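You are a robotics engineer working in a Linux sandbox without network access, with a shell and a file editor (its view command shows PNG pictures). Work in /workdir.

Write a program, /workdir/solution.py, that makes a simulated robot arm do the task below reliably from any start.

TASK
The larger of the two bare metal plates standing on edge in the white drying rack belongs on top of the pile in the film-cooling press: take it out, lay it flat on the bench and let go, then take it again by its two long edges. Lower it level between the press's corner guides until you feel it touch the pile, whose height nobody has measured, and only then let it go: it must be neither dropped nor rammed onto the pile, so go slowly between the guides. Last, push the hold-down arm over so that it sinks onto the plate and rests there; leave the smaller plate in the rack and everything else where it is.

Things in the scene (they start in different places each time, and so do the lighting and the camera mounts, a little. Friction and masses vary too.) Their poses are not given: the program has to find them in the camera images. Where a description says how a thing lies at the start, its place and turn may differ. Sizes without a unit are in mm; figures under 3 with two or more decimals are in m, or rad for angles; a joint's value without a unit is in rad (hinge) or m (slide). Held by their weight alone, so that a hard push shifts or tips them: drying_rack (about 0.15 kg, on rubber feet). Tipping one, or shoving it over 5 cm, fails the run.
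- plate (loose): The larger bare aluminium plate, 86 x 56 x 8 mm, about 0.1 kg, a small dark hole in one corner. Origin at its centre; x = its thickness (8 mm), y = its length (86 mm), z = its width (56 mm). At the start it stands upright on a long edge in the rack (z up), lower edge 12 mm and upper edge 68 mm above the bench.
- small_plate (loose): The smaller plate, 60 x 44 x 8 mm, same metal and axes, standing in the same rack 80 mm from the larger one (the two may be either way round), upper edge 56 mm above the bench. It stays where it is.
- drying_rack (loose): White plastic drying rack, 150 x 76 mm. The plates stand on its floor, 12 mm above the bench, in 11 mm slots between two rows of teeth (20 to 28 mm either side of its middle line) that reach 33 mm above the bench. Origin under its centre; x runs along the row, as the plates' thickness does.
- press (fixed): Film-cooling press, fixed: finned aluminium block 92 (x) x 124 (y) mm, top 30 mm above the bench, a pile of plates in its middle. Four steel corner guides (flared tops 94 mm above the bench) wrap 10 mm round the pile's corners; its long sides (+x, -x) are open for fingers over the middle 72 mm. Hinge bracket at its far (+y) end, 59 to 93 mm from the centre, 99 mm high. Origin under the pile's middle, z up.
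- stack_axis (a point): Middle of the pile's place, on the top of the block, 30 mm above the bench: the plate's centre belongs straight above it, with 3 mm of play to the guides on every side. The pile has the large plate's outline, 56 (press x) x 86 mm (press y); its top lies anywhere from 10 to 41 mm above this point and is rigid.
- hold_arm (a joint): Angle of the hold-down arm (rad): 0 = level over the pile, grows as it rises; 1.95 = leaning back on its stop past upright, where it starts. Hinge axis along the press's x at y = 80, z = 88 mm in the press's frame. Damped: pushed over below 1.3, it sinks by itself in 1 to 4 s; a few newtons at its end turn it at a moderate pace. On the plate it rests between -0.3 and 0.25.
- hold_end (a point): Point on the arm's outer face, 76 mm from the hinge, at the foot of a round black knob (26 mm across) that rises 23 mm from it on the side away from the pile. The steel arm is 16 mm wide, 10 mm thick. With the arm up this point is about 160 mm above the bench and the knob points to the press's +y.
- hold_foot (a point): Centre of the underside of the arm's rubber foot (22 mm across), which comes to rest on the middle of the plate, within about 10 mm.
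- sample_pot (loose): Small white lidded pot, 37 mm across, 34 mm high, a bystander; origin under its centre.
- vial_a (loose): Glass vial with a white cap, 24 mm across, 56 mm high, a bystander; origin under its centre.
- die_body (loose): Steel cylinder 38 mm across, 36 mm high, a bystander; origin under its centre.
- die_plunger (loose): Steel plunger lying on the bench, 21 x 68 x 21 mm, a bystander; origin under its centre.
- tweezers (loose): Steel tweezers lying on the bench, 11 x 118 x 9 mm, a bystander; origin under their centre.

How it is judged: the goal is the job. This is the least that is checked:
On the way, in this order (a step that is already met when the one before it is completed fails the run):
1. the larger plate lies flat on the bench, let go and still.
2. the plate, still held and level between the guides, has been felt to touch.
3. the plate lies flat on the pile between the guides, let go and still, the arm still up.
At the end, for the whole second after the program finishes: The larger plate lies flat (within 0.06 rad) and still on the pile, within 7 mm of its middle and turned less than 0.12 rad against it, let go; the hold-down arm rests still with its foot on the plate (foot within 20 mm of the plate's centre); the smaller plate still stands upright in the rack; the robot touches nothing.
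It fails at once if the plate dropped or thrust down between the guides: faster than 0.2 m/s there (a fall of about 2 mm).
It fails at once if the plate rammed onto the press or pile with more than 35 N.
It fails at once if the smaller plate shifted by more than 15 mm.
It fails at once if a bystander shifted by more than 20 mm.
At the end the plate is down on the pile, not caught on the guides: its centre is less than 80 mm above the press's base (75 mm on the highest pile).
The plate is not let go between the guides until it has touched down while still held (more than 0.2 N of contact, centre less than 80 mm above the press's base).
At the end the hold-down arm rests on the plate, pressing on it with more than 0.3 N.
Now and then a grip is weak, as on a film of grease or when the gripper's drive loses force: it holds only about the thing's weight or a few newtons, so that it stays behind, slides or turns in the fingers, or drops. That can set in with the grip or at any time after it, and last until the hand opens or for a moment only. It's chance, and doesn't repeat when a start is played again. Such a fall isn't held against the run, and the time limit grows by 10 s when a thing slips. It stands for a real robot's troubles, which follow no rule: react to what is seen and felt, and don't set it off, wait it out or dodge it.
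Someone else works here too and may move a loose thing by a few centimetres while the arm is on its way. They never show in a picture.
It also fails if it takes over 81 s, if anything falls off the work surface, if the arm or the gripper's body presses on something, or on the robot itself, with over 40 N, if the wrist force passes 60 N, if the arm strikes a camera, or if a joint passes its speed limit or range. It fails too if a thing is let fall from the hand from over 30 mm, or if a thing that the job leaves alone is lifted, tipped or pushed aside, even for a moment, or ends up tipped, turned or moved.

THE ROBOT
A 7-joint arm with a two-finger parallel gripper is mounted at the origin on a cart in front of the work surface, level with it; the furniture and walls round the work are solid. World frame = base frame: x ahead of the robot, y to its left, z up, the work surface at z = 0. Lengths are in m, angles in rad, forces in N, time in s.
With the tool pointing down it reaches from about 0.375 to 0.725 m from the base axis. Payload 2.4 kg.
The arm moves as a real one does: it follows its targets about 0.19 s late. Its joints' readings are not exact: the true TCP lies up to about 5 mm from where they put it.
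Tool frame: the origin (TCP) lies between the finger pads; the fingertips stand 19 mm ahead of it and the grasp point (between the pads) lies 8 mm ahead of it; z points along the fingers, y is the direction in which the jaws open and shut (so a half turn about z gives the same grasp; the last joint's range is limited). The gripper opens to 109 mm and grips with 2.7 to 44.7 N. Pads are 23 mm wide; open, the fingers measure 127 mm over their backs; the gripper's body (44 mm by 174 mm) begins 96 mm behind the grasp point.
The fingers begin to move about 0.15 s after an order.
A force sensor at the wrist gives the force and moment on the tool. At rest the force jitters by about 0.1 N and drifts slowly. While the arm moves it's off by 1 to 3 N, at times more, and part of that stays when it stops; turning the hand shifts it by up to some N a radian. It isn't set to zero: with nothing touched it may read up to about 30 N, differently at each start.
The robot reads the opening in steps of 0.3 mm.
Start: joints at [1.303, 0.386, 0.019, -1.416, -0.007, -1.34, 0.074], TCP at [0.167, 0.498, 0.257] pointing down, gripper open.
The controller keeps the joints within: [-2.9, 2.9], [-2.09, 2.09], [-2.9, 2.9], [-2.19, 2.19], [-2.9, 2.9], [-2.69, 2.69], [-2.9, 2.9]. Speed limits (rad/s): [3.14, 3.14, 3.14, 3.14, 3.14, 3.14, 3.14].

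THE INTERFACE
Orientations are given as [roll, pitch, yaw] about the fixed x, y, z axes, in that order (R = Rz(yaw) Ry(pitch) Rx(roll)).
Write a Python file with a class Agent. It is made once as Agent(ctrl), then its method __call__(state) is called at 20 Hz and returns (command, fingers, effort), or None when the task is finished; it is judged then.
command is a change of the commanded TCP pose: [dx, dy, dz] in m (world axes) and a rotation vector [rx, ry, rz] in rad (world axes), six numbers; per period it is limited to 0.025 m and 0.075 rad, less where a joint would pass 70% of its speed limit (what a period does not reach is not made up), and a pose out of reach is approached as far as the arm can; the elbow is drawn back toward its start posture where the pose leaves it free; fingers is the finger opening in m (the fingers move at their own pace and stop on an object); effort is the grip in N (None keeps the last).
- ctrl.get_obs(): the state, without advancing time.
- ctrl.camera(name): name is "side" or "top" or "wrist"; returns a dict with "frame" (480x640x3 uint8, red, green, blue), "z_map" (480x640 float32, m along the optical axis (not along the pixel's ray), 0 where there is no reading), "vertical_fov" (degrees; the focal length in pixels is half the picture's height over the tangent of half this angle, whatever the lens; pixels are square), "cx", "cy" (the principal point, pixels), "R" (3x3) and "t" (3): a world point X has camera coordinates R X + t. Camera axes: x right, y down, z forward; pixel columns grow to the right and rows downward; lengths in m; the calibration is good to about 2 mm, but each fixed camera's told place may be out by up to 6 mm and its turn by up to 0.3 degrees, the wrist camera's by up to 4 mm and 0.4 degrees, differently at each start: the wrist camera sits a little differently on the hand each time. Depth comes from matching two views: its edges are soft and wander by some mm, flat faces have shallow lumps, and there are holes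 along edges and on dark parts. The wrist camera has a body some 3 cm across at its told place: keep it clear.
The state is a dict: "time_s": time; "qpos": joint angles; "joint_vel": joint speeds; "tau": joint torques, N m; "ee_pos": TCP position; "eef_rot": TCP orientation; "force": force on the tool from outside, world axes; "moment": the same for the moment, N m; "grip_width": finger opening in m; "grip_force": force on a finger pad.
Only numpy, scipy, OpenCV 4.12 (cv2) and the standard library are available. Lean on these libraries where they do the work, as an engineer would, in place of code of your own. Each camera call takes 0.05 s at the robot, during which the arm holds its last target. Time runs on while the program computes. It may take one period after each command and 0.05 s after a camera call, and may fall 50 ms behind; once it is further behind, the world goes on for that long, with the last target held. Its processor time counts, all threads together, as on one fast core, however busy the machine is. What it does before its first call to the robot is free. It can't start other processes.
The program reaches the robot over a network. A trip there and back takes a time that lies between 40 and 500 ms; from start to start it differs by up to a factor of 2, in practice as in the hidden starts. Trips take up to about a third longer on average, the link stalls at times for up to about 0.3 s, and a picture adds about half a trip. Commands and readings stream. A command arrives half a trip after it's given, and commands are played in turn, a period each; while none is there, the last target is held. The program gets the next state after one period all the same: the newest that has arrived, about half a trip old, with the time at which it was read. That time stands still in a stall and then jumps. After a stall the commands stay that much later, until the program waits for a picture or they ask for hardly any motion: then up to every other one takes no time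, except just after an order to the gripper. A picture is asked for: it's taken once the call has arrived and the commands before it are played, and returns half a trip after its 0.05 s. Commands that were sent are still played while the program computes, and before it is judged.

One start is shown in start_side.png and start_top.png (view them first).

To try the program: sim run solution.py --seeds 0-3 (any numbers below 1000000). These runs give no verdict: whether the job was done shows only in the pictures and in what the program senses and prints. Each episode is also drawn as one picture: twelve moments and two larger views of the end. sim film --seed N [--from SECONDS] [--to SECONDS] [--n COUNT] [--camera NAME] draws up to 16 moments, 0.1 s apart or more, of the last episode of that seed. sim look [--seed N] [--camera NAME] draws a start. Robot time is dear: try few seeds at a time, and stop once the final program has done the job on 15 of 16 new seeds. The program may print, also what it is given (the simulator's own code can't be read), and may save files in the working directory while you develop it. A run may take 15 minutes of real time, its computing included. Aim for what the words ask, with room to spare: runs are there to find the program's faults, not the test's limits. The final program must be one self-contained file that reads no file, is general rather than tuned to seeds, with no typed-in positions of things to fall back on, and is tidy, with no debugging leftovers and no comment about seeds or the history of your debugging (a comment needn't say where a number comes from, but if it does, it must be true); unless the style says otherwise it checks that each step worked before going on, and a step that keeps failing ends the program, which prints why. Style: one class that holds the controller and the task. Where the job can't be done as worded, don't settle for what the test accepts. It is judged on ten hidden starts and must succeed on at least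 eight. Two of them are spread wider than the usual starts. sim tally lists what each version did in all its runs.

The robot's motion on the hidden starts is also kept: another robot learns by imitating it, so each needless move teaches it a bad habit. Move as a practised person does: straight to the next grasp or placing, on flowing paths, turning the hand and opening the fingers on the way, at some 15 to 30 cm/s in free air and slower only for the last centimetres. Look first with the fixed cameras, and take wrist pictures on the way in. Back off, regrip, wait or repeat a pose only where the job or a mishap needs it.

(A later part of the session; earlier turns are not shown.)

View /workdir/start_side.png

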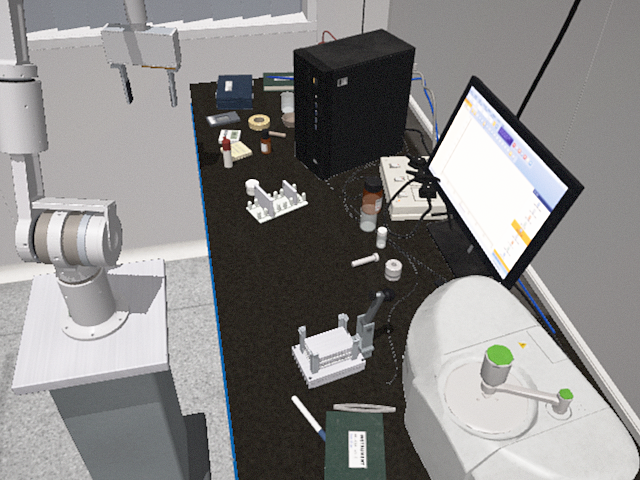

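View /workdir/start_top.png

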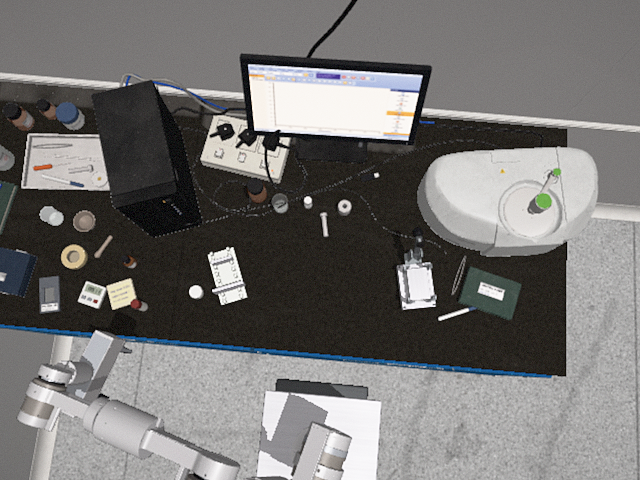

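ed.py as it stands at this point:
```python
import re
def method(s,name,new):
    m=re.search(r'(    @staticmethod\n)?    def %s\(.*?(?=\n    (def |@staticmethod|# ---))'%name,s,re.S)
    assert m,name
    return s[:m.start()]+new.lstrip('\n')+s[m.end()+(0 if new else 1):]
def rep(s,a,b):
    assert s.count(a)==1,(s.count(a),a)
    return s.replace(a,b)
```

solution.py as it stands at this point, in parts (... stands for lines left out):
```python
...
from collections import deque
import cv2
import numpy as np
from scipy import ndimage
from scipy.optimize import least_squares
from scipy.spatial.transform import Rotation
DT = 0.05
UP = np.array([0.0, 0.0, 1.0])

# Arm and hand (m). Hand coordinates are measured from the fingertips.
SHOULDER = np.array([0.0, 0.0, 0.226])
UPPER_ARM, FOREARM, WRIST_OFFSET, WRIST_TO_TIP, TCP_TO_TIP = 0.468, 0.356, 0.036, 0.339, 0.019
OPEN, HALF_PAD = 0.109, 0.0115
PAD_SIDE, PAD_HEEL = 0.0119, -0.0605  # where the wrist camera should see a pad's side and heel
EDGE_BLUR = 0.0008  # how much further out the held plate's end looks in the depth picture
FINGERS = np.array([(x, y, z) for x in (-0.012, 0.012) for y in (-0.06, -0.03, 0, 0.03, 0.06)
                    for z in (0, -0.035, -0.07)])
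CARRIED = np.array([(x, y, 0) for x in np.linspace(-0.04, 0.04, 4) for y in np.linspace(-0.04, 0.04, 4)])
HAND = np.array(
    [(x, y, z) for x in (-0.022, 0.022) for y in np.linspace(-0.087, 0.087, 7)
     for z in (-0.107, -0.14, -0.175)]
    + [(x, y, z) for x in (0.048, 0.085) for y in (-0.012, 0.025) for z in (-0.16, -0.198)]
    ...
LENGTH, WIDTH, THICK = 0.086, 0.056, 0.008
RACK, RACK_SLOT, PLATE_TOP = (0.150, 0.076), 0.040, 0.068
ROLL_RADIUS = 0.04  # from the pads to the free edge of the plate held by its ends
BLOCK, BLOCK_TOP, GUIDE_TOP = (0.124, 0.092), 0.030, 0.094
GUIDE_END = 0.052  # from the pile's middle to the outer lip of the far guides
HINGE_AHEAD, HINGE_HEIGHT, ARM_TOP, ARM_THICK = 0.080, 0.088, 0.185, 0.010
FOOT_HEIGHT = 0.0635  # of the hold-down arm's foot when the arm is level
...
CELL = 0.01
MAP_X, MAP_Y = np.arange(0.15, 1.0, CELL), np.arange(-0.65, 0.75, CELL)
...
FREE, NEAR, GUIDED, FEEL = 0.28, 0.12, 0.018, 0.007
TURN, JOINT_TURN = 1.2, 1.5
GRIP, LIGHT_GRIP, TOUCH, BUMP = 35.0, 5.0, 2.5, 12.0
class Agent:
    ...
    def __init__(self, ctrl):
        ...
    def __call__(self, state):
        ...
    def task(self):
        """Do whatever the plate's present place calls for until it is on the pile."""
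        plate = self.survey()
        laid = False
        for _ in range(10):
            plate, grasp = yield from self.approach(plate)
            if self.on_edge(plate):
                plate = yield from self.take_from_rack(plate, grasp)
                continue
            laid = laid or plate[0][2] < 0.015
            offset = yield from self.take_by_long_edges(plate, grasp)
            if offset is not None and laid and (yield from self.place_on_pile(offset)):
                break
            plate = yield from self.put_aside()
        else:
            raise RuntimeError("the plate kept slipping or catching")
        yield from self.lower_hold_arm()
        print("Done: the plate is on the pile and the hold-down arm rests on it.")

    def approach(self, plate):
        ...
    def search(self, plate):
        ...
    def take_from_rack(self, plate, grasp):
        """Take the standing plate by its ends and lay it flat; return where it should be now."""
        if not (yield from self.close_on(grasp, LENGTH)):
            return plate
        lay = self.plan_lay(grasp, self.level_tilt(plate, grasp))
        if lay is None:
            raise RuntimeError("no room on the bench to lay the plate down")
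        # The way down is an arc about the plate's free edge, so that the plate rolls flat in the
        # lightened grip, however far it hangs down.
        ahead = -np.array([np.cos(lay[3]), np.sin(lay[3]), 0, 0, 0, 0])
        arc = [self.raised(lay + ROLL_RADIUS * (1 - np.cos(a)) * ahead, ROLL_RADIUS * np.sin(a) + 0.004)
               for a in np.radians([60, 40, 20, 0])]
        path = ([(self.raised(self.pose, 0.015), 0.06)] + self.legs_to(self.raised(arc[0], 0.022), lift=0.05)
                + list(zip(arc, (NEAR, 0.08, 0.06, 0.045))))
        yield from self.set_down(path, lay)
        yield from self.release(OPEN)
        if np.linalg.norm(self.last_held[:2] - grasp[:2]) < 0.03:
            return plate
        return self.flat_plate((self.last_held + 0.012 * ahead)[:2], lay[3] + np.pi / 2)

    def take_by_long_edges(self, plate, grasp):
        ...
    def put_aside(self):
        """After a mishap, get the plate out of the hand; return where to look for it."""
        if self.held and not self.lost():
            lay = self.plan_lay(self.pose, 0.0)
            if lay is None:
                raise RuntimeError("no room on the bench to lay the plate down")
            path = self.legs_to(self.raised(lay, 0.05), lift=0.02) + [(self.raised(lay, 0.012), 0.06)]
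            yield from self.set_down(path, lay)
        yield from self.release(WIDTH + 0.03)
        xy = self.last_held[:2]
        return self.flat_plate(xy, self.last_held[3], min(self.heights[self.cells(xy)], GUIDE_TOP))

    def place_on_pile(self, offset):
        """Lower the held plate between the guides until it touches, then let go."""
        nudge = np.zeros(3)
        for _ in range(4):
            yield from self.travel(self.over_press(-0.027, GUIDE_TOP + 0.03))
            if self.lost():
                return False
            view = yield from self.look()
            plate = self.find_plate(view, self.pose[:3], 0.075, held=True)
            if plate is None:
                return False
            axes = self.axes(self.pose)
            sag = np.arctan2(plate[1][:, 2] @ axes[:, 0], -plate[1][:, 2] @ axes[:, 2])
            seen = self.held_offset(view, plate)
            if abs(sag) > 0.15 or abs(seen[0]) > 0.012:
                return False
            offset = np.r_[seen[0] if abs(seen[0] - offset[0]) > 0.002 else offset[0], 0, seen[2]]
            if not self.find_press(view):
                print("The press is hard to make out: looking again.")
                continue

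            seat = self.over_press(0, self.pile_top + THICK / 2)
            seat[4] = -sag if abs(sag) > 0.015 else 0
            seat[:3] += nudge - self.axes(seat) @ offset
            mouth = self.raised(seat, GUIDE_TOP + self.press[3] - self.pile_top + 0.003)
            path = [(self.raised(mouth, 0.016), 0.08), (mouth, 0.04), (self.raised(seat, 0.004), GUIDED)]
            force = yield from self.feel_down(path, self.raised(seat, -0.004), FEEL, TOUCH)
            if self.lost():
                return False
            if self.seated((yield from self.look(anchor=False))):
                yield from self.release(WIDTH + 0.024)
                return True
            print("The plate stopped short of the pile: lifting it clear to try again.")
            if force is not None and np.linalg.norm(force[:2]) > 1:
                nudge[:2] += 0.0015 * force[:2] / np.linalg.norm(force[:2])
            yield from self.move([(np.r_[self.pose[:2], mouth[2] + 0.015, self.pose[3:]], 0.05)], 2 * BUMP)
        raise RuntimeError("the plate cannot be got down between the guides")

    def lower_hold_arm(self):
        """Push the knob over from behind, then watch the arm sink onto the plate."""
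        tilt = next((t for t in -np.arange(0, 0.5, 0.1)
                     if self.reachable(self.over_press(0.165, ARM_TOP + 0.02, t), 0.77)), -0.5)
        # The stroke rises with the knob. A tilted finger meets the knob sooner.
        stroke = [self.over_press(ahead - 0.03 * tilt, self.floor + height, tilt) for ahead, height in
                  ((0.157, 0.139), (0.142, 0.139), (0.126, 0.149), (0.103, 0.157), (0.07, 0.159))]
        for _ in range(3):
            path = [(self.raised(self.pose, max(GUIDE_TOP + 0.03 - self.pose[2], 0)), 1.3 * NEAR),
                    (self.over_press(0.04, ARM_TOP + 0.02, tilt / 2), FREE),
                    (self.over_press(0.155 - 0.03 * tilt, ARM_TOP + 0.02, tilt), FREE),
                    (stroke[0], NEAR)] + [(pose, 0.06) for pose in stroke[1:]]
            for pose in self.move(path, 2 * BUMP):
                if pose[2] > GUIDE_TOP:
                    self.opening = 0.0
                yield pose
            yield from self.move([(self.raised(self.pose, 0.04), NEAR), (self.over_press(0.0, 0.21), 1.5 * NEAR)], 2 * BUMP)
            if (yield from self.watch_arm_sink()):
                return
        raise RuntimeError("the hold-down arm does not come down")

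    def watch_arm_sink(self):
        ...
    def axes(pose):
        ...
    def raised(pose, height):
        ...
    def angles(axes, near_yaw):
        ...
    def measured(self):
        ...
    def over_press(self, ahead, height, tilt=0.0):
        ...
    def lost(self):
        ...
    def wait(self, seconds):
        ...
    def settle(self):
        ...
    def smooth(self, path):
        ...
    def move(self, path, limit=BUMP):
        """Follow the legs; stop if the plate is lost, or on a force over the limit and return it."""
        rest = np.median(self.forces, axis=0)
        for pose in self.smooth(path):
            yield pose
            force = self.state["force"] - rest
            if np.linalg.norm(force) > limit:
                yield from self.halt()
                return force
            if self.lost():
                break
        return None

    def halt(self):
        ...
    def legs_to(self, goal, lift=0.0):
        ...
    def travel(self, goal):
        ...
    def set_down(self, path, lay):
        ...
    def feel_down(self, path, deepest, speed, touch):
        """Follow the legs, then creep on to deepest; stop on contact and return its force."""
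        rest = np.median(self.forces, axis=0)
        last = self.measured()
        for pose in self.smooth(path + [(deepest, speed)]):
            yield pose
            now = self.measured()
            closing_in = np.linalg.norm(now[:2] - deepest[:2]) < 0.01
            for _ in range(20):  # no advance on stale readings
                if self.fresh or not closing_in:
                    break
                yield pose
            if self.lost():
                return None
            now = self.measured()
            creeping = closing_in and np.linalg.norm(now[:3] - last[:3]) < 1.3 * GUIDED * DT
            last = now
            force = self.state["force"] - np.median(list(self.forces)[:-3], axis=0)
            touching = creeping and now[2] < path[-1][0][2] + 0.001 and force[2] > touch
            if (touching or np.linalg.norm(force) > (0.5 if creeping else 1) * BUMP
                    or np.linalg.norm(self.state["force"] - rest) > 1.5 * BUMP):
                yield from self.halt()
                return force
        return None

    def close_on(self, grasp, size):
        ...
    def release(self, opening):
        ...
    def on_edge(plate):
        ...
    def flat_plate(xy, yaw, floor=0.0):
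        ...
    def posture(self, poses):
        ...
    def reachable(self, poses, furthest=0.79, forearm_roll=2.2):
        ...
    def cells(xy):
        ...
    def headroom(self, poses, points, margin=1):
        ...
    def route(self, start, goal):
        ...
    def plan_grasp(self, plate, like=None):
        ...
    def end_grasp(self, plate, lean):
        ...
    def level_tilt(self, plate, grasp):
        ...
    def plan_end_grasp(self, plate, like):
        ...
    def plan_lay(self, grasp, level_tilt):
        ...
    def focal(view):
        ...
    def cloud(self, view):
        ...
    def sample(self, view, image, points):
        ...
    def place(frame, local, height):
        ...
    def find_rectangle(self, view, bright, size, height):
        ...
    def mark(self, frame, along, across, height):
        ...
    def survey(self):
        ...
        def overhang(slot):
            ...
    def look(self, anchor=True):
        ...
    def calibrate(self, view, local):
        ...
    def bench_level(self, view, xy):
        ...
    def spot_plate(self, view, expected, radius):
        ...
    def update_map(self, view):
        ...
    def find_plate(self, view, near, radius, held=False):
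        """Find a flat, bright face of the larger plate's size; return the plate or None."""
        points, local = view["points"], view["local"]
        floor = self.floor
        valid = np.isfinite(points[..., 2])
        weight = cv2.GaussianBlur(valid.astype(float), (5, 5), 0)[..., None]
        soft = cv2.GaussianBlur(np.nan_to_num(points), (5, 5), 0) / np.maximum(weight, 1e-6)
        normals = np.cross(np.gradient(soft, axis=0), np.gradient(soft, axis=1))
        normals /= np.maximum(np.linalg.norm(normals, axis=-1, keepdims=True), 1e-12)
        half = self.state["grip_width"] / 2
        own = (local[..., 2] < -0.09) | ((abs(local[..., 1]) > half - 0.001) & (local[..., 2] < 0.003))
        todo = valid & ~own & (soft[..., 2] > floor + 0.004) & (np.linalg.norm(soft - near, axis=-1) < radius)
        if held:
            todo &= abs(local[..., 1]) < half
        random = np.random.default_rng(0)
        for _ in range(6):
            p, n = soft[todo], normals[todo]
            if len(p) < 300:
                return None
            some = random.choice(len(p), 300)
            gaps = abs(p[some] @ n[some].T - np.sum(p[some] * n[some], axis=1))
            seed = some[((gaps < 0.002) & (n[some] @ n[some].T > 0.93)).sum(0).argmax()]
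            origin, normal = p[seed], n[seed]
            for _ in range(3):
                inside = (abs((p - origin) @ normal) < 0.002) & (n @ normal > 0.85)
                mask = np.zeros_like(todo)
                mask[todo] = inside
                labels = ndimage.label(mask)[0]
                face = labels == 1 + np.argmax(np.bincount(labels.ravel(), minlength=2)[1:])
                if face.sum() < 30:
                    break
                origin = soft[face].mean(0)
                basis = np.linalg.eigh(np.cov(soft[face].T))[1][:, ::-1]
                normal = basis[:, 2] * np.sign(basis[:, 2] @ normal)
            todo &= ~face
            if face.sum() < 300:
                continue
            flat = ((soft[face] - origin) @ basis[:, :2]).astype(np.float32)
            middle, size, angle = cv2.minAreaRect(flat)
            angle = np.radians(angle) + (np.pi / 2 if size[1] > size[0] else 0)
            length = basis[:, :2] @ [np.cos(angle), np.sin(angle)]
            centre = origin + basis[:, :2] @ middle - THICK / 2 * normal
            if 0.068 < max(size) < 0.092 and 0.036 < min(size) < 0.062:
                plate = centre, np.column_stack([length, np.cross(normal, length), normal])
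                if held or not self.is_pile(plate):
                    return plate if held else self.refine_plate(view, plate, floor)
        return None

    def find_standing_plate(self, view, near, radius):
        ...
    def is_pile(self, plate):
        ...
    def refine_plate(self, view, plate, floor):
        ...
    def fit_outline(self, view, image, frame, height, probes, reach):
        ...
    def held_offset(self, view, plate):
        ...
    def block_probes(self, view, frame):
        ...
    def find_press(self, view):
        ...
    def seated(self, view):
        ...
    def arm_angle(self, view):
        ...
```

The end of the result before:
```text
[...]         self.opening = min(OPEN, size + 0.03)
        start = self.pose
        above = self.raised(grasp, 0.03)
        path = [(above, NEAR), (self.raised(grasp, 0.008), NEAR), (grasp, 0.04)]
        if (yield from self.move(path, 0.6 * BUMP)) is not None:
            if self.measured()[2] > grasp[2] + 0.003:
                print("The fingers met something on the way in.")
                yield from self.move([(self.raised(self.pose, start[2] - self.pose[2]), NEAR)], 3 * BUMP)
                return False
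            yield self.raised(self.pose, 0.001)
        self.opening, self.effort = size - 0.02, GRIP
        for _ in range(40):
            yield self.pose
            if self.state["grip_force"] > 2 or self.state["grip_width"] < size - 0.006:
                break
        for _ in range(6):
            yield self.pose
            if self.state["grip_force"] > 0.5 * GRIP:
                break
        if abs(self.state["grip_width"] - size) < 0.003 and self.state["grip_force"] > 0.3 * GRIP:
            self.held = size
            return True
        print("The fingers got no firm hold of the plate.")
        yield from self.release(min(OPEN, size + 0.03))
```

```bash
cd /workdir; python3 - <<'E'
from ed import *
s=open('solution.py').read()
s=rep(s,'''            if offset is not None and laid and (yield from self.place_on_pile(offset)):
''','''            if offset is None:
                continue
            if laid and (yield from self.place_on_pile(offset)):
''')
s=rep(s,'''        path = ([(self.raised(self.pose, 0.015), 0.06)] + self.legs_to(self.raised(arc[0], 0.022), lift=0.05)
                + list(zip(arc, (NEAR, 0.08, 0.06, 0.045))))
        yield from self.set_down(path, lay)
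''','''        yield from self.set_down(list(zip(arc, (NEAR, 0.08, 0.06, 0.045))), lay)
''')
s=rep(s,'''            path = self.legs_to(self.raised(lay, 0.05), lift=0.02) + [(self.raised(lay, 0.012), 0.06)]
            yield from self.set_down(path, lay)
''','''            yield from self.set_down([(self.raised(lay, 0.04), NEAR), (self.raised(lay, 0.01), 0.05)], lay)
''')
s=rep(s,'''        if self.held and not self.lost():
            lay =''','''        if not self.lost():
            print("The plate is not held well: setting it down to take it afresh.")
            lay =''')
s=method(s,'set_down','''
    def set_down(self, descent, lay):
        """Lift the plate, carry it over and follow the descent to the bench, easing the grip there."""
        for _ in range(3):
            self.effort = GRIP
            path = [(self.raised(self.pose, 0.015), 0.06)] + self.legs_to(self.raised(descent[0][0], 0.022), 0.03)
            for pose in self.feel_down(path + descent, self.raised(lay, -0.008), 1.5 * FEEL, 1.6 * TOUCH):
                if np.linalg.norm(pose[:3] - lay[:3]) < 0.06:
                    self.effort = LIGHT_GRIP
                yield pose
            if self.lost():
                return
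            if self.pose[2] < lay[2] + 0.012:
                yield self.raised(self.pose, 0.0025)  # so that the fingertips do not scrape as they open
                yield from self.wait(0.15)
                return
            print("The plate met something above the bench: trying again.")
        raise RuntimeError("the plate cannot be set down on the bench")
''')
s=rep(s,'''            if abs(sag) > 0.15 or abs(seen[0]) > 0.012:
''','''            if abs(sag) > 0.15 or abs(seen[0]) > 0.012 or seen[2] < -THICK / 2 - 0.0012:
''')
s=rep(s,'''            if 0.068 < max(size) < 0.092 and 0.036 < min(size) < 0.062:
''','''            bright = np.median(view["grey"][::2, ::2][face]) > 70
            if bright and 0.068 < max(size) < 0.092 and 0.044 < min(size) < 0.062:
''')
s=rep(s,'''            yield from self.move([(self.raised(self.pose, 0.04), NEAR), (self.over_press(0.0, 0.21), 1.5 * NEAR)], 2 * BUMP)
''','''            away = [(self.raised(self.pose, 0.04), NEAR), (self.over_press(0.0, 0.21), 1.5 * NEAR)]
            yield from self.move(away, 2 * BUMP)
''')
s=rep(s,'''        rest = np.median(self.forces, axis=0)
        last = self.measured()
        for pose in self.smooth(path + [(deepest, speed)]):
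            yield pose
            now = self.measured()
            closing_in = np.linalg.norm(now[:2] - deepest[:2]) < 0.01''','''        rest = np.median(self.forces, axis=0)
        last = self.measured()
        for pose in self.smooth(path + [(deepest, speed)]):
            yield pose
            closing_in = np.linalg.norm(self.measured()[:2] - deepest[:2]) < 0.01''')
s=rep(s,'''FINGERS = np.array''','''# Points that outline the open fingers, a carried plate, and the gripper's body, camera and wrist.
FINGERS = np.array''')
open('solution.py','w').write(s)
E
sed -n '/def release/,$p' solution.py; awk 'length>120' solution.py
```

```text
    def release(self, opening):
        """Open the fingers until they are well clear of the plate."""
        if self.lost():
            print("The plate has slipped out of the fingers.")
        enough = min(self.state["grip_width"] + 0.008, opening - 0.002)
        self.held, self.opening = None, opening
        for _ in range(30):
            yield self.pose
            if self.state["grip_width"] > enough:
                return
        raise RuntimeError("the fingers do not open")

    # ------------------------------------------------------------------ planning

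    @staticmethod
    def on_edge(plate):
        return plate[1][2, 2] < 0.7

    @staticmethod
    def flat_plate(xy, yaw, floor=0.0):
        return np.r_[xy, floor + THICK / 2], Rotation.from_euler("z", yaw).as_matrix()

    def posture(self, poses):
        """The arm at poses, elbow up: shoulder-to-wrist span, sine of the wrist's bend, and the
        angles by which the base, the forearm and the hand are turned."""
        axes = self.axes(poses)
        hinge = np.zeros(3)
        for _ in range(2):  # the hand is offset along the wrist's hinge, which the first pass finds
            wrist = poses[..., :3] - WRIST_TO_TIP * axes[..., 2] + WRIST_OFFSET * hinge - SHOULDER
            span = np.linalg.norm(wrist, axis=-1)
            bend = np.arccos(np.clip((FOREARM**2 + span**2 - UPPER_ARM**2) / (2 * FOREARM * span), -1, 1))
            slope, heading = np.arcsin(wrist[..., 2] / span) - bend, np.arctan2(wrist[..., 1], wrist[..., 0])
            forearm = np.stack([np.cos(slope) * np.cos(heading), np.cos(slope) * np.sin(heading), np.sin(slope)], -1)
            hinge = np.cross(forearm, axes[..., 2])
            flex = np.linalg.norm(hinge, axis=-1)
            hinge = hinge / np.maximum(flex, 1e-9)[..., None]
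        left = np.stack([-np.sin(heading), np.cos(heading), np.zeros_like(heading)], -1)
        forearm_roll = np.arctan2(np.sum(np.cross(left, hinge) * forearm, -1), np.sum(left * hinge, -1))
        hand_roll = np.arctan2(np.sum(hinge * axes[..., 0], -1), -np.sum(hinge * axes[..., 1], -1))
        return span, flex, np.stack([heading, forearm_roll, hand_roll], -1)

    def reachable(self, poses, furthest=0.79, forearm_roll=2.2):
        """Whether poses keep the elbow and the wrist clear of their limits and of a straight wrist."""
        span, flex, turns = self.posture(poses)
        return ((span > 0.408) & (span < furthest) & (flex > 0.3)
                & (abs(turns[..., 1]) < forearm_roll) & (abs(turns[..., 2]) < 2.5))

    @staticmethod
    def cells(xy):
        return (np.clip(np.rint((xy[..., 0] - MAP_X[0]) / CELL).astype(int), 0, len(MAP_X) - 1),
                np.clip(np.rint((xy[..., 1] - MAP_Y[0]) / CELL).astype(int), 0, len(MAP_Y) - 1))

    def headroom(self, poses, points, margin=1):
        """How far the hand's points stay above everything within margin cells, for each pose."""
        world = poses[..., None, :3] + points @ np.swapaxes(self.axes(poses), -1, -2)
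        heights = ndimage.maximum_filter(self.heights, 2 * margin + 1)
        return (world[..., 2] - heights[self.cells(world)]).min(-1)

    def route(self, start, goal):
        """Poses from start to goal that arch over what is in the way, and the arch's height."""
        poses = np.linspace(start, goal, 21)
        room = self.headroom(poses, np.vstack([FINGERS, HAND]))
        if self.held:
            below = 0.04 if self.held == LENGTH else 0.0
            room = np.minimum(room, self.headroom(poses * [1, 1, 1, 1, 0, 0], CARRIED) - below)
        need = np.maximum(0.015 - room, 0)
        rise = need.copy()
        for i in np.nonzero(need)[0]:  # the upper convex hull of the rises needed
            rise[:i + 1] = np.maximum(rise[:i + 1], np.linspace(need[0], need[i], i + 1))
            for j in [*np.nonzero(need)[0], len(need) - 1]:
                if j > i:
                    rise[i:j + 1] = np.maximum(rise[i:j + 1], np.linspace(need[i], need[j], j - i + 1))
        poses[:, 2] += rise
        return np.vstack([poses, goal]), rise.max()

    def plan_grasp(self, plate, like=None):
        """The pose to grasp the plate; like is an earlier plan to keep to where possible."""
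        if self.on_edge(plate):
            return self.plan_end_grasp(plate, like)
        centre, axes = plate
        normal = UP if axes[2, 2] > 0.995 else axes[:, 2]
        across = np.cross(axes[:, 0], normal)
        across /= np.linalg.norm(across)
        along = np.cross(normal, across)
        heading = np.arctan2(centre[1], centre[0])
        # The fingertips stay above the plate's underside, or they would meet the pile before it does.
        options = [np.r_[centre - 0.001 * normal,
                         self.angles(np.column_stack([sign * along, sign * across, -normal]), heading)]
                   for sign in (1, -1)]
        return min(options, key=lambda pose: abs(pose[3] - self.pose[3]) + 1.5 * abs(pose[3] - self.press[2]))

    def end_grasp(self, plate, lean):
        """The grasp by the plate's ends, the wrist leaning out of its plane away from the camera.

        One corner of each pad ends flush with the plate's far face, which will be its underside.
        """
        centre, axes = plate
        normal = axes[:, 2]
        length = np.cross(UP, normal)
        up = np.cross(normal, length / np.linalg.norm(length))
        z = -np.cos(lean) * up - np.sin(lean) * normal
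        x = np.sin(lean) * up - np.cos(lean) * normal
        corner = centre - THICK / 2 * normal + 2 * HALF_PAD * max(np.sin(lean), 0) * up
        hand = np.column_stack([x, np.cross(z, x), z])
        return np.r_[corner - HALF_PAD * x, self.angles(hand, np.arctan2(centre[1], centre[0]))]

    def level_tilt(self, plate, grasp):
        """The hand's tilt at which the plate, so grasped, would be level."""
        return np.arccos(abs(plate[1][:, 2] @ self.axes(grasp)[:, 2]))

    def plan_end_grasp(self, plate, like):
        """Lean the hand as far as the arm's reach and the furniture allow."""
        centre, axes = plate
        leans = np.radians(np.arange(-15, 36, 2.5))
        poses = np.array([self.end_grasp(face, lean)
                          for face in (plate, (centre, axes * [1, -1, -1])) for lean in leans])
        costs = -np.tile(leans, 2) + 0.5 * abs(poses[:, 3] - np.arctan2(centre[1], centre[0]))
        costs += sum(0.3 * (self.headroom(poses, HAND, margin) < 0.02) for margin in range(4))
        if like is not None:
            costs += 1.5 * abs(poses - like)[:, 3:].sum(1)
        costs[~self.reachable(poses, forearm_roll=np.pi / 2)] = np.inf
        if costs.min() == np.inf:
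            raise RuntimeError("the plate cannot be reached")
        return poses[costs.argmin()]

    def plan_lay(self, grasp, level_tilt):
        """The handiest pose that lays the plate on a free patch of bench, or None."""
        room = ndimage.distance_transform_edt(self.bench & (self.heights < 0.01)) * CELL
        i, j = np.nonzero(room[::2, ::2] >= 0.07)
        spots, room = np.column_stack([MAP_X[2 * i], MAP_Y[2 * j]]), room[2 * i, 2 * j]
        upright = np.column_stack([spots, np.zeros(len(spots)), np.arctan2(spots[:, 1], spots[:, 0]),
                                   np.zeros((len(spots), 2))])
        detour = (np.linalg.norm(spots - grasp[:2], axis=1)
                  + np.linalg.norm(spots - self.over_press(-0.027, 0)[:2], axis=1))
        costs = 4 * detour + 25 * np.maximum(0.11 - room, 0) + np.where(self.reachable(upright), 0, np.inf)
        tilts = np.unique(np.minimum(level_tilt, np.radians([35, 45, 55])))
        index, yaw, tilt = (grid.ravel() for grid in np.meshgrid(
            np.argsort(costs)[:60], np.radians(np.arange(-135, 136, 15)), tilts))
        poses = np.column_stack([spots[index] + 0.015 * np.sign(tilt)[:, None] * np.c_[np.cos(yaw), np.sin(yaw)],
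                                 self.floor + HALF_PAD * np.sin(tilt), yaw, tilt, np.zeros(len(yaw))])
        # The next grasp is across the plate, and should face the way the press does.
        next_yaw = yaw + (np.pi / 2 if level_tilt else 0)
        next_yaw = self.press[2] + (next_yaw - self.press[2] + np.pi / 2) % np.pi - np.pi / 2
        turns = abs(yaw - grasp[3]) + abs(next_yaw - yaw) + abs(next_yaw - self.press[2])
        costs = costs[index] + 0.25 * turns + 1.5 * (level_tilt - tilt)
        costs += sum(0.3 * (self.headroom(poses, HAND, margin) < 0.02) for margin in (3, 5))
        costs[(self.headroom(poses, HAND, 2) < 0.015) | ~self.reachable(poses)] = np.inf
        choice, lowest = None, np.inf
        for k in np.argsort(costs)[:60]:
            if costs[k] >= lowest:
                break
            there, rise = self.route(self.raised(grasp, 0.085), self.raised(poses[k], 0.06))
            away, more = self.route(self.raised(poses[k], 0.02), np.r_[poses[k, :2], 0.065, next_yaw[k], 0, 0])
            cost = costs[k] + 6 * (rise + more)
            if cost < lowest and self.reachable(np.vstack([there, away]), forearm_roll=2.5).all():
                choice, lowest = poses[k], cost
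        return choice

    # ------------------------------------------------------------------ the fixed camera

    @staticmethod
    def focal(view):
        return 240 / np.tan(np.radians(view["vertical_fov"]) / 2)

    def cloud(self, view):
        """World points of every second pixel, NaN where there is no depth."""
        depth = view["z_map"][::2, ::2]
        depth = np.where(depth > 0, depth, np.nan)
        v, u = np.mgrid[:480:2, :640:2]
        scale = depth / self.focal(view)
        return (np.dstack([(u - view["cx"]) * scale, (v - view["cy"]) * scale, depth]) - view["t"]) @ view["R"]

    def sample(self, view, image, points):
        """The values of an image (full or half size) where world points appear in it."""
        seen = points @ view["R"].T + view["t"]
        pixels = seen[..., :2] / seen[..., 2:] * self.focal(view) + [view["cx"], view["cy"]]
        pixels = (pixels * image.shape[0] / 480).astype(np.float32)
        return cv2.remap(image.astype(np.float32), pixels[..., 0], pixels[..., 1], cv2.INTER_LINEAR)

    @staticmethod
    def place(frame, local, height):
        """World points from (along, across) coordinates in a frame (x, y, yaw)."""
        c, s = np.cos(frame[2]), np.sin(frame[2])
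        xy = frame[:2] + np.asarray(local) @ np.array([[c, s], [-s, c]])
        return np.concatenate([xy, np.broadcast_to(height, xy.shape[:-1])[..., None]], axis=-1)

    def find_rectangle(self, view, bright, size, height):
        """The frame (x, y, yaw) of the bright rectangle of this size with dark bench round it."""
        step = 0.004
        grid = np.dstack(np.meshgrid(np.arange(0.26, 0.8, step), np.arange(-0.48, 0.52, step), indexing="ij"))
        plan = self.sample(view, bright, self.place(np.zeros(3), grid, height))
        offsets = np.dstack(np.mgrid[-26:27, -26:27]) * step
        best, frame = 0.55, None
        for yaw in np.radians(np.arange(-90, 90, 6)):
            outside = (abs(self.place(np.array([0, 0, -yaw]), offsets, 0)[..., :2]) - np.array(size) / 2).max(-1)
            inner, ring = outside < 0, (outside > 0.003) & (outside < 0.015)
            score = cv2.filter2D(plan, -1, (inner / inner.sum() - ring / ring.sum()).astype(np.float32))
            if score.max() > best:
                best, frame = score.max(), np.r_[grid.reshape(-1, 2)[score.argmax()], yaw]
        return frame

    def mark(self, frame, along, across, height):
        """Enter a box, given by its extents in a frame, into the map."""
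        local = np.dstack(np.meshgrid(np.arange(*along, CELL / 3), np.arange(-across, across, CELL / 3)))
        np.maximum.at(self.heights, self.cells(self.place(frame, local, 0)), height)

    def survey(self):
        """Map the bench and find the press and the rack from above; return the larger plate."""
        view = self.ctrl.camera("top")
        points, grey = self.cloud(view), view["frame"].min(2)
        level = abs(points[..., 2]) < 0.03
        dark = np.median(grey[::2, ::2][level & (points[..., 0] > 0.3)])
        bright = np.clip((grey - dark - 20) / 50, 0, 1)
        points[..., 2] -= np.median(points[level & (bright[::2, ::2] == 0), 2])
        rack = self.find_rectangle(view, bright, RACK, 0.012)
        press = self.find_rectangle(view, bright, BLOCK, BLOCK_TOP)
        if rack is None or press is None or np.linalg.norm(rack[:2] - press[:2]) < 0.08:
            raise RuntimeError("the rack and the press are not both in view")
        self.rack, self.press = rack, np.r_[press, 0.0]

        own_hand = (np.linalg.norm(points[..., :2] - self.pose[:2], axis=-1) < 0.2) & (points[..., 2] > 0.1)
        keep = (points[..., 2] > -0.03) & (points[..., 0] > 0.2) & ~own_hand
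        height = points[keep, 2]
        # Depth misses low things, but they stand out against the dark bench.
        height = np.maximum(np.where(height > 0.022, height, 0), 0.035 * (bright[::2, ::2][keep] > 0.6))
        self.heights = np.zeros((len(MAP_X), len(MAP_Y)))
        self.bench = np.zeros(self.heights.shape, bool)
        np.maximum.at(self.heights, self.cells(points[keep]), height)
        self.bench[self.cells(points[keep])] = True
        self.bench = ndimage.binary_closing(self.bench)
        self.mark(rack, (-RACK[0] / 2, RACK[0] / 2), LENGTH / 2, PLATE_TOP)
        self.mark(press, (-BLOCK[0] / 2, BLOCK[0] / 2), BLOCK[1] / 2, GUIDE_TOP)
        self.mark(press, (0.06, 0.14), 0.02, ARM_TOP)

        # Only the larger plate's ends stick out over the rack's sides.
        def overhang(slot):
            ends = np.dstack(np.meshgrid(slot + np.linspace(-0.006, 0.006, 5), [-0.042, -0.039, 0.039, 0.042]))
            return sum(self.sample(view, bright, self.place(rack, ends, z)).sum() for z in (0.055, PLATE_TOP))

        slot = max((-RACK_SLOT, RACK_SLOT), key=overhang)
        axes = Rotation.from_euler("z", rack[2]).as_matrix()[:, [1, 2, 0]]
        return self.place(rack, [slot, 0], PLATE_TOP - WIDTH / 2), axes

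    # ------------------------------------------------------------------ the wrist camera

    def look(self, anchor=True):
        """Take a wrist picture; with anchor, also bring the pose kept here in line with the arm's."""
        yield from self.settle()
        view = self.ctrl.camera("wrist")
        self.state = self.ctrl.get_obs()
        hand = self.measured()
        if anchor:
            self.pose = hand
        axes = self.axes(hand)
        points = self.cloud(view)
        if self.camera_error is None:
            self.camera_error = self.calibrate(view, (points - hand[:3]) @ axes)
        error = axes @ self.camera_error
        view["t"] = view["t"] + view["R"] @ error
        view["points"] = points - error
        view["local"] = (view["points"] - hand[:3]) @ axes
        view["grey"] = view["frame"].min(2)
        self.floor = self.bench_level(view, hand[:2])
        return view

    def calibrate(self, view, local):
        """How far from their known place the wrist camera sees the finger pads."""
        x, y, z = np.moveaxis(local, -1, 0)
        grey = view["frame"][::2, ::2].mean(2)
        half = self.state["grip_width"] / 2
        errors = []
        for side in (1, -1):
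            out = side * y - half
            finger = (abs(out) < 0.009) & (abs(x) < 0.018)
            along = (z > -0.052) & (z < -0.019)
            if (finger & along).sum() < 100:
                continue
            face = np.median(out[finger & along & (abs(x) < 0.006)])
            edge = np.median(x[finger & along & (out > face + 0.002) & (out < face + 0.006) & (x > 0.004)])
            strip = finger & (abs(x - edge + 0.0095) < 0.005) & (abs(out - face) < 0.005)
            middle = (np.median(grey[strip & along]) + np.median(grey[strip & (z < -0.069) & (z > -0.089)])) / 2
            strip &= (z > -0.074) & (z < -0.049)
            heel = np.quantile(z[strip], np.mean(grey[strip] > middle))
            errors.append([edge - PAD_SIDE, side * face, heel - PAD_HEEL])
        error = np.mean(errors, axis=0) if errors else np.inf
        if not np.linalg.norm(error) < 0.009:
            raise RuntimeError("the fingers are not where the wrist camera should see them")
        return error

    def bench_level(self, view, xy):
        """The height at which the bench appears round a place."""
        points = view["points"]
        bench = (abs(points[..., 2]) < 0.014) & (np.linalg.norm(points[..., :2] - xy, axis=-1) < 0.13)
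        bench &= view["grey"][::2, ::2] < 80
        return np.median(points[bench, 2]) if bench.sum() > 100 else self.floor

    def spot_plate(self, view, expected, radius):
        """Find the plate, standing or lying, trying first the way it is expected to be."""
        finders = [self.find_plate, self.find_standing_plate]
        for find in finders[::-1] if self.on_edge(expected) else finders:
            plate = find(view, expected[0], radius)
            if plate is not None:
                if self.on_edge(plate):
                    self.update_map(view)
                return plate
        return None

    def update_map(self, view):
        """Add what the wrist camera sees to the map, since things may have been moved."""
        points = view["points"]
        own = ndimage.binary_dilation(view["local"][..., 2] < 0.005, iterations=5)
        points = points[~own & (points[..., 2] > self.floor + 0.015)]
        np.maximum.at(self.heights, self.cells(points), points[:, 2])

    def find_plate(self, view, near, radius, held=False):
        """Find a flat, bright face of the larger plate's size; return the plate or None."""
        points, local = view["points"], view["local"]
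        floor = self.floor
        valid = np.isfinite(points[..., 2])
        weight = cv2.GaussianBlur(valid.astype(float), (5, 5), 0)[..., None]
        soft = cv2.GaussianBlur(np.nan_to_num(points), (5, 5), 0) / np.maximum(weight, 1e-6)
        normals = np.cross(np.gradient(soft, axis=0), np.gradient(soft, axis=1))
        normals /= np.maximum(np.linalg.norm(normals, axis=-1, keepdims=True), 1e-12)
        half = self.state["grip_width"] / 2
        own = (local[..., 2] < -0.09) | ((abs(local[..., 1]) > half - 0.001) & (local[..., 2] < 0.003))
        todo = valid & ~own & (soft[..., 2] > floor + 0.004) & (np.linalg.norm(soft - near, axis=-1) < radius)
        if held:
            todo &= abs(local[..., 1]) < half
        random = np.random.default_rng(0)
        for _ in range(6):
            p, n = soft[todo], normals[todo]
            if len(p) < 300:
                return None
            some = random.choice(len(p), 300)
            gaps = abs(p[some] @ n[some].T - np.sum(p[some] * n[some], axis=1))
            seed = some[((gaps < 0.002) & (n[some] @ n[some].T > 0.93)).sum(0).argmax()]
            origin, normal = p[seed], n[seed]
            for _ in range(3):
                inside = (abs((p - origin) @ normal) < 0.002) & (n @ normal > 0.85)
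                mask = np.zeros_like(todo)
                mask[todo] = inside
                labels = ndimage.label(mask)[0]
                face = labels == 1 + np.argmax(np.bincount(labels.ravel(), minlength=2)[1:])
                if face.sum() < 30:
                    break
                origin = soft[face].mean(0)
                basis = np.linalg.eigh(np.cov(soft[face].T))[1][:, ::-1]
                normal = basis[:, 2] * np.sign(basis[:, 2] @ normal)
            todo &= ~face
            if face.sum() < 300:
                continue
            flat = ((soft[face] - origin) @ basis[:, :2]).astype(np.float32)
            middle, size, angle = cv2.minAreaRect(flat)
            angle = np.radians(angle) + (np.pi / 2 if size[1] > size[0] else 0)
            length = basis[:, :2] @ [np.cos(angle), np.sin(angle)]
            centre = origin + basis[:, :2] @ middle - THICK / 2 * normal
            bright = np.median(view["grey"][::2, ::2][face]) > 70
            if bright and 0.068 < max(size) < 0.092 and 0.044 < min(size) < 0.062:
                plate = centre, np.column_stack([length, np.cross(normal, length), normal])
                if held or not self.is_pile(plate):
                    return plate if held else self.refine_plate(view, plate, floor)
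        return None

    def find_standing_plate(self, view, near, radius):
        """Find the larger plate upright in the rack by its upper edge; return it or None."""
        points = view["points"]
        top = self.floor + PLATE_TOP
        ridge = (abs(points[..., 2] - top) < 0.008) & (np.linalg.norm(points[..., :2] - near[:2], axis=-1) < radius)
        ridge &= np.linalg.norm(points[..., :2] - self.press[:2], axis=-1) > BLOCK[0] / 2 + 0.01
        labels, count = ndimage.label(ndimage.binary_dilation(ridge))
        for label in 1 + np.nonzero(np.bincount(labels[ridge], minlength=count + 1)[1:] > 80)[0]:
            xy = points[ridge & (labels == label), :2]
            across, along = np.linalg.eigh(np.cov(xy.T))[1].T
            low, high = np.quantile((xy - xy.mean(0)) @ np.c_[along, across], [0.01, 0.99], axis=0)
            if not (0.072 < high[0] - low[0] < 0.094 and high[1] - low[1] < 0.014):
                continue
            frame = np.r_[xy.mean(0) + (low[0] + high[0]) / 2 * along, np.arctan2(along[1], along[0])]
            # Its ends stand out against the bench; of its sides, the one facing away from the camera does.
            camera = -view["R"].T @ view["t"]
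            away = np.sign((frame[:2] - camera[:2]) @ [-along[1], along[0]])
            probes = [((a * LENGTH / 2, s), (a, 0)) for a in (-1, 1) for s in (-0.002, 0, 0.002)]
            probes += [((a * s, away * THICK / 2), (0, away)) for a in (-1, 1) for s in (0.038, 0.0395, 0.041)]
            sharp, misfit = self.fit_outline(view, view["grey"], frame, top, probes, 0.004)
            if misfit < 0.0005 and np.linalg.norm(sharp[:2] - frame[:2]) < 0.004 and abs(sharp[2] - frame[2]) < 0.06:
                frame = sharp
            return np.r_[frame[:2], top - WIDTH / 2], Rotation.from_euler("z", frame[2]).as_matrix()[:, [0, 2, 1]]
        return None

    def is_pile(self, plate):
        """Whether a face found in the press is only the top of the pile."""
        inside = np.linalg.norm(plate[0][:2] - self.press[:2]) < 0.03 and plate[1][2, 2] > 0.99
        return inside and (self.pile_top is None or plate[0][2] < self.pile_top)

    def refine_plate(self, view, plate, floor):
        """Sharpen a plate's pose with what is known of how it rests."""
        centre, axes = plate
        if axes[2, 2] > 0.995 and centre[2] < floor + THICK:
            probes = [((a * LENGTH / 2, s * WIDTH), (a, 0)) for a in (-1, 1) for s in np.linspace(-0.3, 0.3, 6)]
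            probes += [((s * LENGTH, a * WIDTH / 2), (0, a)) for a in (-1, 1) for s in np.linspace(-0.35, 0.35, 8)]
            frame = np.r_[centre[:2], np.arctan2(axes[1, 0], axes[0, 0])]
            frame, misfit = self.fit_outline(view, view["grey"], frame, floor + THICK, probes, 0.005)
            if misfit < 0.001:
                return self.flat_plate(frame[:2], frame[2], floor)
        return plate

    def fit_outline(self, view, image, frame, height, probes, reach):
        """Move a frame so that (point, outward normal) probes lie where the image falls off.

        Returns the frame and the misfit. Parts of the image that are NaN are hidden.
        """
        points, normals = (np.array(part, float) for part in zip(*probes))
        steps = np.linspace(-reach, reach, 61)
        lines = points[:, None] + steps[:, None] * normals[:, None]
        # An edge moves with the frame's shift and turn, and with a swelling of the whole outline.
        turn = points[:, 0] * normals[:, 1] - points[:, 1] * normals[:, 0]
        all_terms = np.column_stack([normals, turn / 0.05, np.ones(len(turn))])
        for _ in range(3):
            values = self.sample(view, image, self.place(frame, lines, height))
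            fall = np.nan_to_num(-ndimage.gaussian_filter1d(values, 2, order=1, truncate=2.5))
            clear = fall.max(1) > 0.25 * np.quantile(fall.max(1), 0.75)
            if clear.sum() < len(clear) / 3:
                return frame, np.inf
            terms = np.vstack([all_terms[clear], np.diag([0.05, 0.05, 0.05, 0.5])])
            found = np.r_[steps[fall.argmax(1)][clear], np.zeros(4)]
            fit = least_squares(lambda x: terms @ x - found, np.zeros(4), jac=lambda x: terms,
                                loss="soft_l1", f_scale=reach / 20, x_scale=0.001)
            frame = np.r_[self.place(frame, fit.x[:2], 0)[:2], frame[2] + fit.x[2] / 0.05]
        return frame, np.quantile(abs(fit.fun[:-4]), 0.75)

    def held_offset(self, view, plate):
        """The held plate's centre in hand coordinates, judged by its outer end."""
        hand = self.measured()
        axes = self.axes(hand)
        centre = (plate[0] - hand[:3]) @ axes
        along = plate[1][:, 0] * np.sign(plate[1][:, 0] @ axes[:, 0])
        steps = np.arange(0.025, 0.065, 0.00025)
        lines = (plate[0] + THICK / 2 * plate[1][:, 2] + steps[:, None] * along
                 + np.linspace(-0.018, 0.018, 19)[:, None, None] * axes[:, 1])
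        depth = np.where(view["z_map"] > 0, view["z_map"], np.nan)
        profile = np.nanmedian(1 / self.sample(view, depth, lines), axis=0)
        good = np.isfinite(profile)
        profile = np.interp(steps, steps[good], profile[good])
        end = steps[ndimage.gaussian_filter1d(profile, 6, order=1).argmin()]
        return np.array([centre[0] + end - EDGE_BLUR - LENGTH / 2, 0, centre[2]])

    def block_probes(self, view, frame):
        """Probes on the block's sides and far end, where the far guides may hide its edge."""
        camera = -view["R"].T @ view["t"]
        ahead, height = (camera[:2] - frame[:2]) @ [np.cos(frame[2]), np.sin(frame[2])], camera[2] - self.floor
        end = max(BLOCK[0] / 2, ahead + (GUIDE_END - ahead) * (height - BLOCK_TOP) / (height - GUIDE_TOP))
        sides = [*np.linspace(-0.004, 0.022, 10), 0.058, 0.059]
        return ([((s, a * BLOCK[1] / 2), (0, a)) for a in (-1, 1) for s in sides]
                + [((end, a * s), (1, 0)) for a in (-1, 1) for s in np.linspace(0.028, 0.041, 6)])

    def find_press(self, view):
        """Measure the press by its block's edges, and the pile's height; tell whether that worked."""
        points, top = view["points"], self.floor + BLOCK_TOP
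        hidden = ndimage.binary_dilation(view["local"][..., 2] < 0.012, iterations=3)
        height = np.nan_to_num(np.clip(points[..., 2], self.floor, top), nan=(self.floor + top) / 2)
        height = np.where(hidden, np.nan, cv2.medianBlur(height.astype(np.float32), 3))
        grey = np.where(hidden.repeat(2, 0).repeat(2, 1), np.nan, view["grey"])
        frame = self.press[:3]
        for image, reach in ((height, 0.024), (grey, 0.004), (grey, 0.003)):
            frame, misfit = self.fit_outline(view, image, frame, top, self.block_probes(view, frame), reach)
        pile = ~hidden & (np.linalg.norm(points[..., :2] - self.place(frame, [0.027, 0], 0)[:2], axis=-1) < 0.012)
        self.press = np.r_[frame, self.floor]
        if misfit > 0.0006 or pile.sum() < 50:
            return False
        self.pile_top = np.median(points[pile, 2])
        return True

    def seated(self, view):
        """Whether the held plate lies level at the height of the pile."""
        plate = self.find_plate(view, self.pose[:3], 0.06, held=True)
        return (plate is not None and plate[1][2, 2] > np.cos(0.05)
                and plate[0][2] - THICK / 2 < self.pile_top + 0.002)

    def arm_angle(self, view):
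        """The hold-down arm's angle, from the height of its back between the knob and the hinge."""
        points = view["points"][view["local"][..., 2] > 0.01]
        local = self.place(np.array([0, 0, -self.press[2]]), points[:, :2] - self.press[:2], points[:, 2])
        back = local[(abs(local[:, 1]) < 0.004) & (abs(local[:, 0] - 0.036) < 0.012)]
        if len(back) < 10:
            return np.pi / 2
        rise, run = back[:, 2] - self.floor - HINGE_HEIGHT, HINGE_AHEAD - back[:, 0]
        return np.median(np.arctan2(rise, run) - np.arcsin(ARM_THICK / 2 / np.hypot(rise, run)))
```

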